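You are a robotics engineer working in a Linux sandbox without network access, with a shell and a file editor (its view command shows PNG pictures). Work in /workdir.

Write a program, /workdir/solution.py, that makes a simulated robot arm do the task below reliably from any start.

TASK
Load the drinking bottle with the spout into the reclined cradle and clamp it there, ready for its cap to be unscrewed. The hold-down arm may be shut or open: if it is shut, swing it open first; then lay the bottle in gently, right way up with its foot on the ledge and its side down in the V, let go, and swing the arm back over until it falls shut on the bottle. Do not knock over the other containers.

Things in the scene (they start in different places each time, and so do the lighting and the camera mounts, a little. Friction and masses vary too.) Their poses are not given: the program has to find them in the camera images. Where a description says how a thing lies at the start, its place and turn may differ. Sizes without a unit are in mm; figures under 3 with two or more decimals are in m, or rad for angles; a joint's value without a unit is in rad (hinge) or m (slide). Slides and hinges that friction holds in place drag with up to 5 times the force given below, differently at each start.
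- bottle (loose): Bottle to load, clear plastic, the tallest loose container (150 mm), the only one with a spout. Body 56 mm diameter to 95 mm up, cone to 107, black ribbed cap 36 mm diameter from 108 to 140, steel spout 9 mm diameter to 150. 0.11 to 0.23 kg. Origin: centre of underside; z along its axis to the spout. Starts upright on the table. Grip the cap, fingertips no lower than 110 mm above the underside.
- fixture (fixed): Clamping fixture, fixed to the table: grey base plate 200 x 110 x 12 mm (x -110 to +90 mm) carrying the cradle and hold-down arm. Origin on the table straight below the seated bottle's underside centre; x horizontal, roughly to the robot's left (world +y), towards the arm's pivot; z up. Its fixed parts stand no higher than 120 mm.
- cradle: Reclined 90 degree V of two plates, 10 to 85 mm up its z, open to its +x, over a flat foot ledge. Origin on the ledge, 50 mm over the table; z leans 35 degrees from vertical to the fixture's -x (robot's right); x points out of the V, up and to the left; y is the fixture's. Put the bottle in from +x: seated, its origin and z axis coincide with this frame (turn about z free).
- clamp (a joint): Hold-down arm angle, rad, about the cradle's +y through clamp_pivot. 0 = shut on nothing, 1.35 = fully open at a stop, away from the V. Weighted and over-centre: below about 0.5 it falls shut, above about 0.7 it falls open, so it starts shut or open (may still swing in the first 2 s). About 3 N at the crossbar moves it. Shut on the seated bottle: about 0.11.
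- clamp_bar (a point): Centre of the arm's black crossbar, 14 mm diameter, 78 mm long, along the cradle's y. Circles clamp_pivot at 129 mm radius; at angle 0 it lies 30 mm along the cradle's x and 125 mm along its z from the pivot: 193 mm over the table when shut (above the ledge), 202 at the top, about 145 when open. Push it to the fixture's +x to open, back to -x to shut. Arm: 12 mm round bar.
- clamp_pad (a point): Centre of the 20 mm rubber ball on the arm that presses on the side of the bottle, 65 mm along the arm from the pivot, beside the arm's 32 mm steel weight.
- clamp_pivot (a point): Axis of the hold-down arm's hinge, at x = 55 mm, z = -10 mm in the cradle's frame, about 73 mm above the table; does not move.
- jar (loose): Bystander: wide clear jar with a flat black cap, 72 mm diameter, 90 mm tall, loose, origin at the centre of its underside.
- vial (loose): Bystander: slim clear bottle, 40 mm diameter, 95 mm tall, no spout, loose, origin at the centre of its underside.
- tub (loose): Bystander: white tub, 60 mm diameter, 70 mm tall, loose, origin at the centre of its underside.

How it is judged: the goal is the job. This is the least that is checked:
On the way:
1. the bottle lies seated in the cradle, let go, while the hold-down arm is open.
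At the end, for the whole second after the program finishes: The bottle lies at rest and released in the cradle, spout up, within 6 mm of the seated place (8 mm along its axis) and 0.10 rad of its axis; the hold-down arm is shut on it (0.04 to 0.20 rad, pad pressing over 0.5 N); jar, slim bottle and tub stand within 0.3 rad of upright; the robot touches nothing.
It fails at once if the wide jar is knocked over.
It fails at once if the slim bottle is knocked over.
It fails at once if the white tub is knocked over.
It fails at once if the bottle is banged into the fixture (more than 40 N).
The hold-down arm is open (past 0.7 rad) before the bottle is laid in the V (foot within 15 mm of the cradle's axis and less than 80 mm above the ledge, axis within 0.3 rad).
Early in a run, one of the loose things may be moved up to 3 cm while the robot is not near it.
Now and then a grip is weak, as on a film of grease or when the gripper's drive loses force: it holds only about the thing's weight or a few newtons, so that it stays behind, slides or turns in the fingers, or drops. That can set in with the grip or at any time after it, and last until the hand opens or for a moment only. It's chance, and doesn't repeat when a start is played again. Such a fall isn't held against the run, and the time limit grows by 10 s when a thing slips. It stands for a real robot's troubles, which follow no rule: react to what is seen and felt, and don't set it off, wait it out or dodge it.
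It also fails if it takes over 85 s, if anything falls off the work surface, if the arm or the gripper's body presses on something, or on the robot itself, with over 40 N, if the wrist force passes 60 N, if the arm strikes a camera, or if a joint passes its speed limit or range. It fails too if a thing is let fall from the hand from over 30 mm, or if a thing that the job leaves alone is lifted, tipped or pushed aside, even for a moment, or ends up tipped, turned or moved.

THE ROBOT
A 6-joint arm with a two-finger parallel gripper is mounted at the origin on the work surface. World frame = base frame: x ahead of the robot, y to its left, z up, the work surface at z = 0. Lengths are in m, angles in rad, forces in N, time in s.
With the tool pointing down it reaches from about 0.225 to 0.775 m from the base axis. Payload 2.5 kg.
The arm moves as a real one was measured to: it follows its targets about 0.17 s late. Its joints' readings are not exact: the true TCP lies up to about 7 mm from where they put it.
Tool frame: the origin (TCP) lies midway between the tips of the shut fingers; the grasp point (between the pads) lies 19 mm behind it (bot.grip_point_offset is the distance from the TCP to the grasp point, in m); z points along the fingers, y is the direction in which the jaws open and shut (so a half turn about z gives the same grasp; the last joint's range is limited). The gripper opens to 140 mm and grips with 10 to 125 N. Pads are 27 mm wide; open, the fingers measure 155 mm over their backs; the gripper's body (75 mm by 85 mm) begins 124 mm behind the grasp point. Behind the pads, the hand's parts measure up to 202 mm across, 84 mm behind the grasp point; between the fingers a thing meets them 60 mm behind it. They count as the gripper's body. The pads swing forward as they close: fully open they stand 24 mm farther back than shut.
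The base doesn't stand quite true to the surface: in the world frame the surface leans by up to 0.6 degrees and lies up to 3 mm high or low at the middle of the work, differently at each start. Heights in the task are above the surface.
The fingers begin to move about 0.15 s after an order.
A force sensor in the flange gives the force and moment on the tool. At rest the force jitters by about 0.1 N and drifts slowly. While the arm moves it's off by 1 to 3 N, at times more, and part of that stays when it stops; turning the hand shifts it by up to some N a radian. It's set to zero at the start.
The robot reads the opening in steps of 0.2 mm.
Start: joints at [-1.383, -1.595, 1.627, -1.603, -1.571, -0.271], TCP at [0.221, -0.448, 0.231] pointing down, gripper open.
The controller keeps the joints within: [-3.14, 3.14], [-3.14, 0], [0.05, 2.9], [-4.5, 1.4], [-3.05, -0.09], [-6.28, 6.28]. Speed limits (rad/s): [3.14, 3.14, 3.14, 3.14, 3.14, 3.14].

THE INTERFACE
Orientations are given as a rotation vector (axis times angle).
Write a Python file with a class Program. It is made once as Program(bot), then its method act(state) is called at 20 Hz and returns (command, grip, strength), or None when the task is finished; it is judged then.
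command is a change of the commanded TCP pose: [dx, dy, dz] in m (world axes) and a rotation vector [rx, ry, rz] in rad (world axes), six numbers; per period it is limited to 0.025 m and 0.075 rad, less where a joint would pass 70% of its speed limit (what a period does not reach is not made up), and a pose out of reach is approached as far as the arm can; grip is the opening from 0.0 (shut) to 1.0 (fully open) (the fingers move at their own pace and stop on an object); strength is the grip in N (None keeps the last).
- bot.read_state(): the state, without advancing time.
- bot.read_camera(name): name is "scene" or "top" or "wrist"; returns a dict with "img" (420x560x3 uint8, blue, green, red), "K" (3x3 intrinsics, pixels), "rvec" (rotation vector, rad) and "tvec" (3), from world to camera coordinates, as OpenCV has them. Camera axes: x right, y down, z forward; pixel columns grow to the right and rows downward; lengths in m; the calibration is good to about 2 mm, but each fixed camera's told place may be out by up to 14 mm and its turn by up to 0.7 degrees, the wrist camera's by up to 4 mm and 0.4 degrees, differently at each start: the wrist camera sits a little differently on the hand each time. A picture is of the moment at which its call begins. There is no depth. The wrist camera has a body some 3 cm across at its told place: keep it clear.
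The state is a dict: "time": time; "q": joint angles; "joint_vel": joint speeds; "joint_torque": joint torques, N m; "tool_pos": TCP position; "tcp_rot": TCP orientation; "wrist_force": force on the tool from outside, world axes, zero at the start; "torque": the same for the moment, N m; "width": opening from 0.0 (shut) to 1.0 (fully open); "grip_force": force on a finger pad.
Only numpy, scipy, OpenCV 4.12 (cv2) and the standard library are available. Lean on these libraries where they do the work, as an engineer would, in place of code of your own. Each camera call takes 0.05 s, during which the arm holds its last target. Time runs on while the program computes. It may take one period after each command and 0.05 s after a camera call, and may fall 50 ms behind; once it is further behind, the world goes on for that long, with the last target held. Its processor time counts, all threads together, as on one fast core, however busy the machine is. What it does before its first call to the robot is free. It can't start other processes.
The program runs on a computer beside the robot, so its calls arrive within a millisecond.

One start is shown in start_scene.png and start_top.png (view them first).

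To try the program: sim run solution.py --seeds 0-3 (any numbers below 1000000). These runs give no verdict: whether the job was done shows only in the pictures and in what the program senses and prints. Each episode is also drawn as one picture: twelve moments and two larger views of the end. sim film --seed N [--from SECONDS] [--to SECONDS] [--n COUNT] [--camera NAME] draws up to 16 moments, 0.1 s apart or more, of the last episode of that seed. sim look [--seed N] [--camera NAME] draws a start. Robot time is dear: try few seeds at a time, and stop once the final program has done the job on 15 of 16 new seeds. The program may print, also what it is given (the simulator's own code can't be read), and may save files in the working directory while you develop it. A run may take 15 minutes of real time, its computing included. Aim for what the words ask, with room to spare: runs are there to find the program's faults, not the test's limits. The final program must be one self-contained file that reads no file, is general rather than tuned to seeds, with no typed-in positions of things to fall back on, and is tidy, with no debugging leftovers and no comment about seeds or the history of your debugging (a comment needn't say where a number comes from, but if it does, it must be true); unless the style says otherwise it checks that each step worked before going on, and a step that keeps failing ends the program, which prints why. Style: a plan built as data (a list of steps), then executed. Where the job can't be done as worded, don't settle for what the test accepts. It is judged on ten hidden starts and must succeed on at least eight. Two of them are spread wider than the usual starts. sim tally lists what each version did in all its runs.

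```bash
cd /workdir; ls -la; sim --help; nproc; python3 -c "import scipy,cv2;print(scipy.__version__,cv2.__version__)"
```

View /workdir/start_scene.png

View /workdir/start_top.png

```text
total 616
drwxr-xr-x  3 agent agent   4096 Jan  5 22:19 .
drwxr-xr-x 23 root  root    4096 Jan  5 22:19 ..
drwxr-xr-x  2 agent agent   4096 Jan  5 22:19 pics
-rw-r--r--  1 agent agent 339601 Jan  1  1970 start_scene.png
-rw-r--r--  1 agent agent 276824 Jan  1  1970 start_top.png
usage: sim [-h] {run,look,film,tally} ...

positional arguments:
  {run,look,film,tally}

options:
  -h, --help            show this help message and exit
4
1.16.1 4.12.0
```

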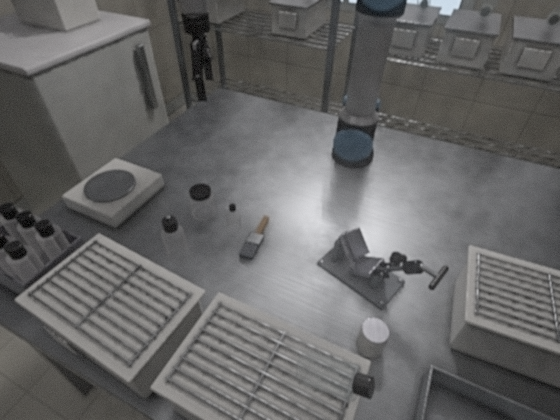

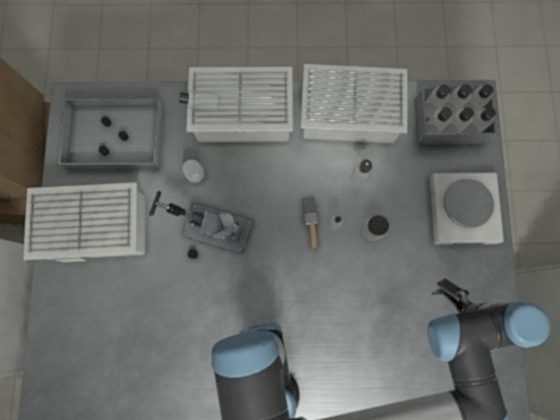

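```bash
cd /workdir; for c in run look film tally; do sim $c --help; done; for s in 1 2 3 4 5 6; do sim look --seed $s --camera top; done; sim look --seed 1 --camera wrist; ls pics
```

```text
usage: sim run [-h] [--seeds SEEDS] [--film] program

positional arguments:
  program

options:
  -h, --help     show this help message and exit
  --seeds SEEDS
  --film
usage: sim look [-h] [--seed SEED] [--camera CAMERA]

options:
  -h, --help       show this help message and exit
  --seed SEED
  --camera CAMERA
usage: sim film [-h] [--seed SEED] [--from START] [--to STOP] [--n N]
                [--camera CAMERA]

options:
  -h, --help       show this help message and exit
  --seed SEED
  --from START
  --to STOP
  --n N
  --camera CAMERA
usage: sim tally [-h] [program]

positional arguments:
  program

options:
  -h, --help  show this help message and exit
picture: /workdir/pics/look_1.png
picture: /workdir/pics/look_2.png
picture: /workdir/pics/look_3.png
picture: /workdir/pics/look_4.png
picture: /workdir/pics/look_5.png
picture: /workdir/pics/look_6.png
picture: /workdir/pics/look_7.png
look_1.png
look_2.png
look_3.png
look_4.png
look_5.png
look_6.png
look_7.png
```

```bash
cd /workdir; python3 -c "
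import cv2,numpy as np
I=[cv2.imread(f'pics/look_{i}.png') for i in range(1,8)]
print([i.shape for i in I])
cv2.imwrite('m.png',np.vstack([np.hstack(I[:3]),np.hstack(I[3:6])]))"
```

View /workdir/m.png

View /workdir/pics/look_7.png

```text
[(420, 560, 3), (420, 560, 3), (420, 560, 3), (420, 560, 3), (420, 560, 3), (420, 560, 3), (420, 560, 3)]
```

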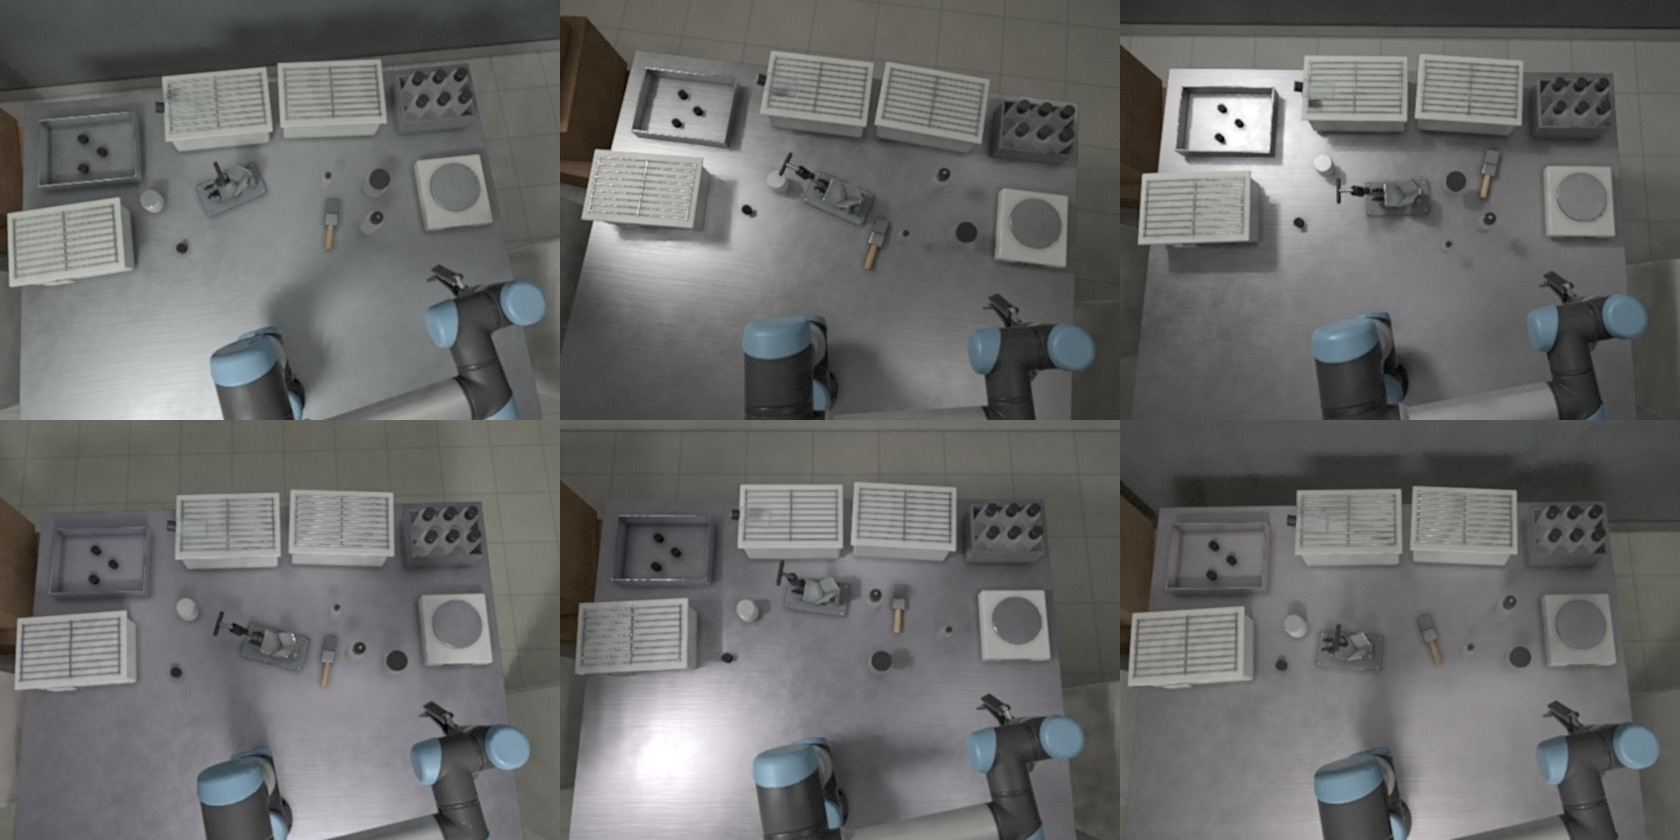

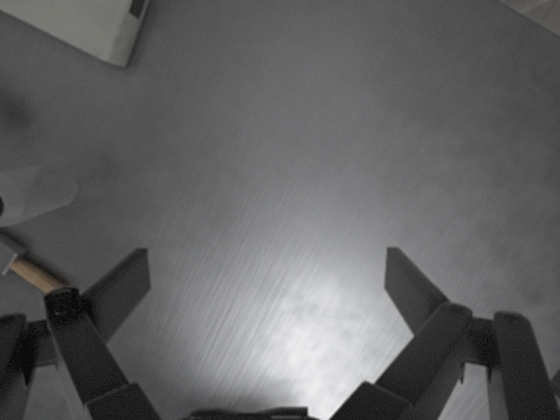

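```bash
cd /workdir; mkdir -p data; cat > probe0.py <<'E'
import numpy as np, pickle, time, os
from scipy.spatial.transform import Rotation as R
np.set_printoptions(precision=4,suppress=True)
class Program:
    def __init__(s,bot):
        s.bot=bot
    def act(s,st):
        print(st, s.bot.grip_point_offset, [a for a in dir(s.bot) if a[0]!='_'])
        d={}
        for n in ('scene','top','wrist'):
            c=s.bot.read_camera(n); d[n]=c
            Rc=R.from_rotvec(np.ravel(c['rvec'])).as_matrix(); p=-Rc.T@np.ravel(c['tvec'])
            print(n,c['K'],p,Rc.T)
        Rt=R.from_rotvec(st['tcp_rot']).as_matrix()
        print(Rt, Rt.T@(p-st['tool_pos']),Rt.T@Rc.T)
        pickle.dump(d,open('/workdir/data/p0.pkl','wb'))
        return None
E
sim run probe0.py --seeds 1; ls data
```

```text
seed 1: ran (1.45 s)
  peaks (forces smoothed over 0.04 s; joint_speed as a share of its limit): {'wrist_N': 0.02, 'joint_speed': 0.0}
  printed:
    {'time': 0.0, 'q': array([-1.3833, -1.5945,  1.6272, -1.6035, -1.5708, -0.2713]), 'joint_vel': array([-0.0005,  0.0007, -0.0015, -0.0005,  0.002 ,  0.0013]), 'joint_torque': array([  0.1976, -22.7338, -23.6685,  -2.6373,   0.0403,   0.0202]), 'tool_pos': array([ 0.2214, -0.4483,  0.2312]), 'tcp_rot': array([ 2.6684, -1.6581,  0.    ]), 'wrist_force': array([0., 0., 0.]), 'torque': array([0.0083, 0.0055, 0.0031]), 'grip_force': 0.0, 'width': 1.0003499999999999} 0.0188 ['MotionError', 'grip_point_offset', 'read_camera', 'read_state']
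    scene [[354.9528   0.     276.4851]
     [  0.     354.9528 208.9265]
     [  0.       0.       1.    ]] [1.0913 0.2091 0.7624] [[-0.4265  0.6564 -0.6224]
     [ 0.9045  0.3028 -0.3004]
     [-0.0087 -0.691  -0.7228]]
    top [[458.5726   0.     283.7469]
     [  0.     458.5726 211.8149]
     [  0.       0.       1.    ]] [ 0.2473 -0.0304  1.4083] [[-0.1026 -0.9742  0.2008]
     [-0.9947  0.1015 -0.0157]
     [-0.0051 -0.2014 -0.9795]]
    wrist [[357.723    0.     281.8499]
     [  0.     357.723  213.7667]
     [  0.       0.       1.    ]] [ 0.252  -0.5239  0.4538] [[-0.8964 -0.4302 -0.1069]
     [-0.4433  0.8696  0.2175]
     [-0.0006  0.2424 -0.9702]]
    [[ 0.4429 -0.8966 -0.    ]
     [-0.8966 -0.4429 -0.    ]
     [ 0.      0.     -1.    ]] [ 0.0814  0.0061 -0.2226] [[ 0.0004 -0.9702 -0.2424]
     [ 1.      0.0006 -0.0005]
     [ 0.0006 -0.2424  0.9702]]
1 run
p0.pkl
```

```bash
cd /workdir; cat > probe1.py <<'E'
import numpy as np, pickle, time, os
from scipy.spatial.transform import Rotation as R
np.set_printoptions(precision=4,suppress=True)
def down(yaw,tilt=0):
    return R.from_euler('z',yaw)*R.from_euler('y',-tilt)*R.from_euler('x',np.pi)
class Program:
    def __init__(s,bot):
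        s.bot=bot; s.g=s.run(); s.grip=1.0; s.d=[]
    def act(s,st):
        s.st=st
        return next(s.g,None)
    def move(s,p,r):
        p=np.array(p);p0,r0=s.p,s.r; w=(r*r0.inv()).as_rotvec()
        T=max(np.linalg.norm(p-p0)/0.25,np.linalg.norm(w)/0.9,0.4); n=int(T*20)+1
        u=(1-np.cos(np.pi*np.arange(n+1)/n))/2
        for d in np.diff(u):
            yield np.r_[(p-p0)*d,w*d],s.grip,40
        s.p,s.r=p,r
        for i in range(9): yield np.zeros(6),s.grip,40
        print(round(s.st['time'],2),s.st['tool_pos']-p,(R.from_rotvec(s.st['tcp_rot'])*r.inv()).as_rotvec(),s.st['q'],s.st['wrist_force'],s.st['width'])
    def snap(s,*names):
        for n in names:
            c=s.bot.read_camera(n); c['name']=n; c['st']=s.bot.read_state(); s.d.append(c)
    def run(s):
        s.p=s.st['tool_pos']; s.r=R.from_rotvec(s.st['tcp_rot'])
        s.snap('top','scene','wrist')
        Y=np.pi/2
        for p,r,g in [((.48,-.25,.3),down(Y),1),((.48,0.,.3),down(Y),0.5),((.48,.1,.25),down(Y),0),((.48,-.02,.22),down(Y,0.6),1)]:
            s.grip=g
            yield from s.move(p,r)
            s.snap('wrist')
        pickle.dump(s.d,open('/workdir/data/p1_%d.pkl'%(s.d[0]['K'][0,0]*100),'wb')); print(int(s.d[0]['K'][0,0]*100))
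E
sim run probe1.py --seeds 1-4; ls data
```

```text
seed 1: ran (8.65 s)
  peaks (forces smoothed over 0.04 s; joint_speed as a share of its limit): {'wrist_N': 2.54, 'joint_speed': 0.46}
  printed:
    3.6 [-0. -0. -0.] [-0.      0.     -0.0001] [-0.7304 -1.4846  1.3376 -1.4237 -1.5708 -2.301 ] [-3.2548  7.2428 -0.2726] 1.0003499999999999
    5.15 [ 0.     -0.0001  0.    ] [-0.      0.      0.0001] [-0.2831 -1.6343  1.489  -1.4256 -1.5708 -1.8539] [-3.0577  6.951   0.4441] 0.4995642857142857
    6.1 [-0.     -0.0002  0.0001] [-0.      0.      0.0001] [-0.0717 -1.6186  1.6022 -1.5543 -1.5708 -1.6426] [-3.3622  7.2156  0.4944] 0.0
    7.3 [-0.      0.0001 -0.    ] [-0.0005  0.0001 -0.0001] [-0.6771 -1.5079  1.6201 -1.2785 -1.1156 -2.3427] [-3.3862  4.7984  1.4337] 1.0003499999999999
    45857
seed 2: ran (8.65 s)
  peaks (forces smoothed over 0.04 s; joint_speed as a share of its limit): {'wrist_N': 2.54, 'joint_speed': 0.46}
  printed:
    3.6 [-0. -0.  0.] [ 0.      0.     -0.0002] [-0.7304 -1.4846  1.3375 -1.4237 -1.5708 -2.3011] [-2.1893  1.4352  0.2758] 1.0003499999999999
    5.15 [-0.     -0.0001  0.    ] [0.     0.     0.0001] [-0.2831 -1.6343  1.489  -1.4255 -1.5708 -1.854 ] [-2.2078  1.3488 -0.117 ] 0.4995642857142857
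    6.1 [-0.     -0.0002  0.0001] [0.     0.     0.0001] [-0.0718 -1.6187  1.6022 -1.5543 -1.5708 -1.6427] [-2.0481  1.7632  0.0905] 0.0
    7.3 [-0.      0.0001 -0.    ] [-0.0005  0.0002 -0.0001] [-0.6771 -1.5079  1.6201 -1.2784 -1.1155 -2.3427] [-2.322   1.4609  0.5931] 1.0003499999999999
    45857
seed 3: ran (8.65 s)
  peaks (forces smoothed over 0.04 s; joint_speed as a share of its limit): {'wrist_N': 2.55, 'joint_speed': 0.46}
  printed:
    3.6 [-0. -0.  0.] [-0.     -0.     -0.0001] [-0.7304 -1.4847  1.3376 -1.4238 -1.5708 -2.3011] [-2.5725 -1.625  -0.5084] 1.0003499999999999
    5.15 [-0.     -0.0001 -0.    ] [ 0. -0.  0.] [-0.2831 -1.6343  1.4891 -1.4256 -1.5708 -1.854 ] [-1.8526 -1.6665 -0.7317] 0.4995642857142857
    6.1 [-0.     -0.0001  0.0001] [ 0.     -0.      0.0001] [-0.0717 -1.6187  1.6023 -1.5544 -1.5708 -1.6427] [-1.9659 -1.5646 -0.2901] 0.0
    7.3 [-0.      0.0001 -0.    ] [-0.0005  0.0001 -0.0001] [-0.6771 -1.5079  1.6202 -1.2784 -1.1155 -2.3428] [-1.8134 -1.0821 -0.7088] 1.0003499999999999
    45857
seed 4: ran (8.65 s)
  peaks (forces smoothed over 0.04 s; joint_speed as a share of its limit): {'wrist_N': 2.53, 'joint_speed': 0.46}
  printed:
    3.6 [-0. -0.  0.] [ 0.     -0.     -0.0002] [-0.7304 -1.4846  1.3375 -1.4237 -1.5708 -2.3011] [ 6.057   1.8451 -0.0173] 1.0003499999999999
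    5.15 [ 0.     -0.0001  0.    ] [ 0.     -0.      0.0001] [-0.2831 -1.6343  1.489  -1.4256 -1.5708 -1.854 ] [ 5.3923  2.4491 -0.0379] 0.4995642857142857
    6.1 [-0.     -0.0002  0.0001] [0.     0.     0.0001] [-0.0718 -1.6187  1.6022 -1.5543 -1.5708 -1.6427] [ 5.5097  2.315  -0.2164] 0.0
    7.3 [0. 0. 0.] [-0.0005  0.0001 -0.0001] [-0.6771 -1.5079  1.6201 -1.2784 -1.1155 -2.3428] [6.0368 1.3401 0.0523] 1.0003499999999999
    45857
seed 1 drawn, picture: /workdir/pics/film_5_1.png
seed 2 drawn, picture: /workdir/pics/film_5_2.png
seed 3 drawn, picture: /workdir/pics/film_5_3.png
seed 4 drawn, picture: /workdir/pics/film_5_4.png
4 run
p0.pkl
p1_45857.pkl
```

```bash
cd /workdir; python3 -c "
import cv2,numpy as np,pickle
d=pickle.load(open('data/p1_45857.pkl','rb'))
I=[cv2.resize(c['img'],None,fx=1.7,fy=1.7,interpolation=cv2.INTER_CUBIC) for c in d[3:]]
cv2.imwrite('m.png',np.vstack([np.hstack(I[:2]),np.hstack(I[2:4])]))"
```

View /workdir/m.png

View /workdir/pics/film_5_1.png

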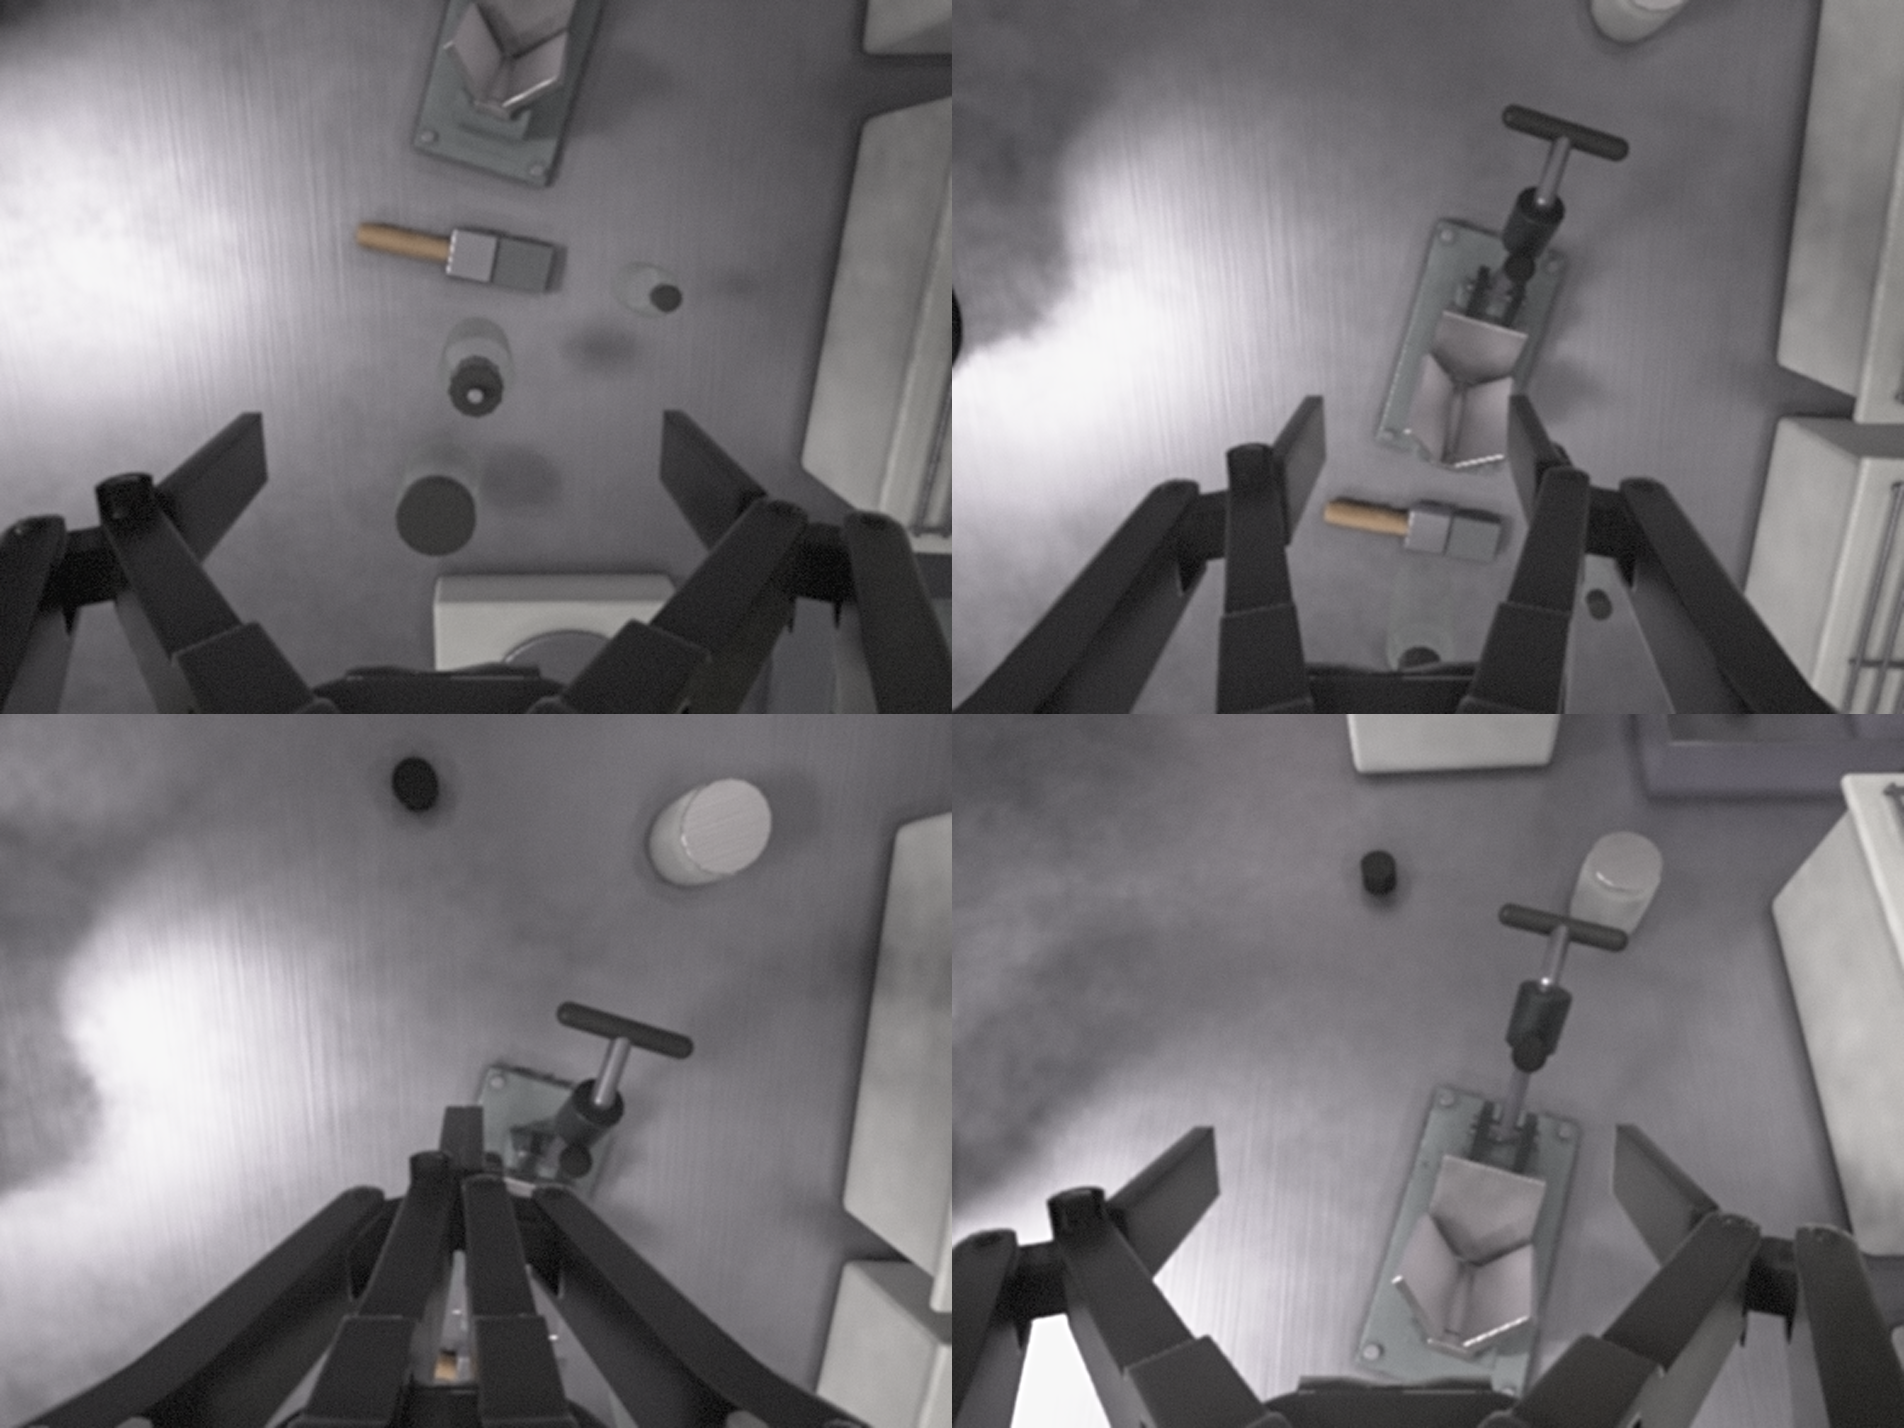

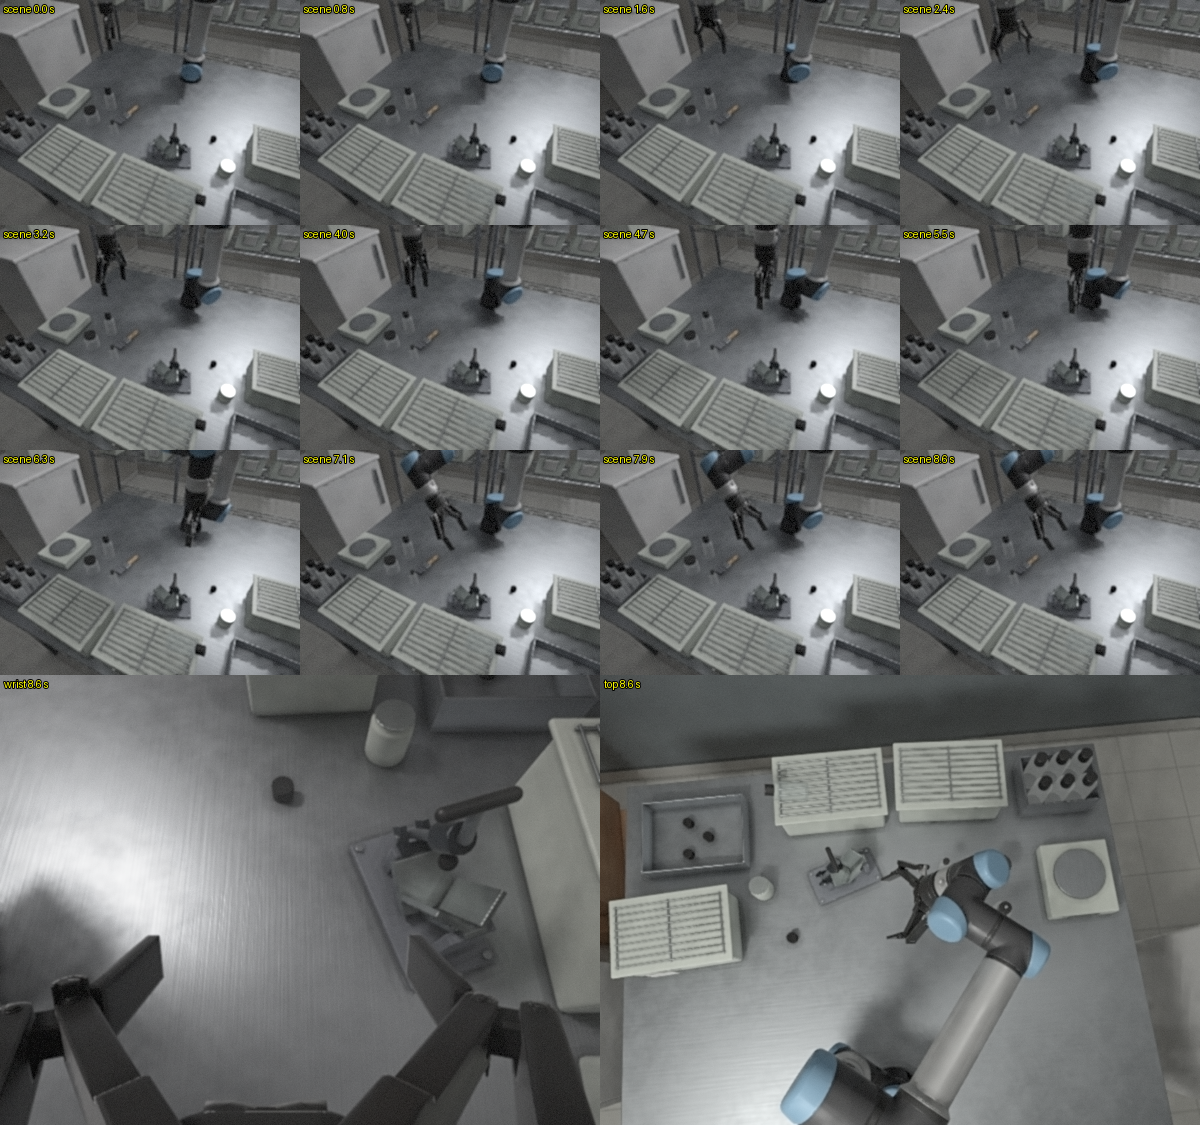

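```bash
cd /workdir; mv data/p1_45857.pkl data/p1_4.pkl; cat > meas.py <<'E'
import cv2,numpy as np,pickle
from scipy.spatial.transform import Rotation as R
from scipy.optimize import least_squares
np.set_printoptions(precision=1,suppress=True)
d=pickle.load(open('data/p1_4.pkl','rb'))[3:]
def proj(c,P):
    X=R.from_rotvec(np.ravel(c['rvec'])).apply(P)+np.ravel(c['tvec']); x=X@c['K'].T; return x[...,:2]/x[...,2:]
def px(i,u,v): return (np.array([u-952*(i%2),v-714*(i//2)])+.5)/1.7-.5
obs={'barL':{1:(1514,116),2:(569,1013),3:(1508,914)},'barR':{1:(1617,148),2:(682,1047),3:(1618,940)},
'pad':{1:(1520,268),2:(575,1162),3:(1528,1054)},
'boltFL':{1:(1447,236),2:(497,1082),3:(1446,1099)},'boltFR':{1:(1554,267),3:(1565,1130)},
'boltNL':{0:(427,136),1:(1391,435),3:(1373,1352)},
'ledgeL':{1:(1444,311),3:(1447,1156)},'ledgeR':{1:(1526,335),3:(1545,1182)},
'VtopL':{0:(452,44),1:(1412,430),3:(1402,1277)},'VtopR':{0:(558,72),3:(1530,1313)},
'VbotL':{0:(468,3),1:(1426,352),3:(1428,1213)},'VbotR':{0:(567,30),3:(1533,1245)},
'cornNL':{0:(413,146),1:(1376,441),3:(1355,1362)}}
P={}
for k,o in obs.items():
    r=least_squares(lambda p:np.concatenate([proj(d[i],p)-px(i,*uv) for i,uv in o.items()]),[.5,.1,.05]); P[k]=r.x; print(k,r.x*1e3,r.fun)
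def F(p,X): return R.from_euler('z',p[3]).apply(X)+p[:3]
kn=[((.157,.032,.1455),obs['barL']),((.157,-.032,.1455),obs['barR']),((-.11,.055,.012),obs['cornNL']),((-.11,-.055,.012),{0:(548,185)}),((.09,.055,.012),{1:(1437,220),2:(486,1066),3:(1435,1086)}),((.09,-.055,.012),{3:(1581,1124)})]
r=least_squares(lambda p:np.concatenate([proj(d[i],F(p,X))-px(i,*uv) for X,o in kn for i,uv in o.items()]),[.5,.1,0,1.5]);print(r.x*1e3,r.fun)
p=r.x;C=R.from_euler('y',-35,degrees=True)
for k in P:
    f=R.from_euler('z',-p[3]).apply(P[k]-p[:3]); print(k,f*1e3,C.inv().apply(f-[0,0,.05])*1e3)
I=[cv2.resize(d[i]['img'][a:a+300,b:b+170],None,fx=4,fy=4,interpolation=cv2.INTER_CUBIC) for i,a,b in((0,0,220),(1,30,235),(3,105,230))]
cv2.imwrite('m.png',cv2.convertScaleAbs(np.hstack(I),alpha=1.6))
E
python3 meas.py
```

View /workdir/m.png

```text
barL [532.7 135.5 148.2] [-0.6 -0.8 -1.2  0.4  2.   0.3]
barR [594.2 117.6 149.1] [ 0.5 -0.2 -1.5  0.   1.1 -0. ]
pad [539.9  48.5 143.8] [-0.6 -0.8 -1.2  0.4  1.6  0.2]
boltFL [498.   63.7  19.1] [-0.2 -1.  -1.   0.6  1.1  0.4]
boltFR [583.1  38.3  26.6] [-1.2 -0.2  1.1  0. ]
boltNL [ 447.3 -109.6   14.9] [ 2.1 -0.9 -1.8 -0.7 -0.4  1.1]
ledgeL [495.5   9.1  70.5] [ 0.2  0.  -0.2 -0. ]
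ledgeR [556.3  -8.2  74.9] [-0.3 -0.   0.3  0. ]
VtopL [470.4 -67.6 114.8] [ 1.3 -1.7 -1.4 -1.2 -0.1  2.3]
VtopR [536.5 -83.4 108.1] [ 1.4 -0.1 -1.2  0.2]
VbotL [481.  -25.9  50.2] [ 2.8 -1.3 -0.3 -0.8 -2.4  2. ]
VbotR [549.2 -43.9  48.8] [ 1.4 -0.1 -1.3  0.2]
cornNL [ 435.  -116.3   11. ] [ 1.6 -1.2 -0.8 -1.  -0.7  1.5]
[ 519.   -25.     4.1 1288.5] [-1.1 -0.  -1.8  1.6  1.5  0.1 -0.1  0.5 -2.1  0.9  0.6  0.3  1.6 -2.4
 -0.7 -0.3 -0.8  1.1  0.5 -1.4  0.8 -1.4  0.4 -0.2  2.2 -0.9  0.4 -0.2]
barL [158.   31.6 144.1] [183.4  31.6 -13.6]
barR [157.9 -32.5 144.9] [183.8 -32.5 -12.8]
pad [ 76.4   0.4 139.6] [114.    0.4  29.6]
boltFL [79.3 44.9 15. ] [ 44.9  44.9 -74.2]
boltFR [ 78.7 -43.9  22.5] [ 48.7 -43.9 -67.7]
boltNL [-101.2   45.4   10.8] [-105.4   45.4   25.9]
ledgeL [26.2 32.1 66.4] [30.9 32.1 -1.6]
ledgeR [ 26.5 -31.1  70.8] [ 33.7 -31.1   1.9]
VtopL [-54.4  34.9 110.7] [-9.8 34.9 80.9]
VtopR [-51.2 -33.1 104. ] [-11.  -33.1  73.6]
VbotL [-11.4  36.2  46.1] [-11.6  36.2   3.3]
VbotR [ -9.7 -34.3  44.7] [-11.  -34.3   1.2]
cornNL [-111.    55.3    6.9] [-115.6   55.3   28.4]
```

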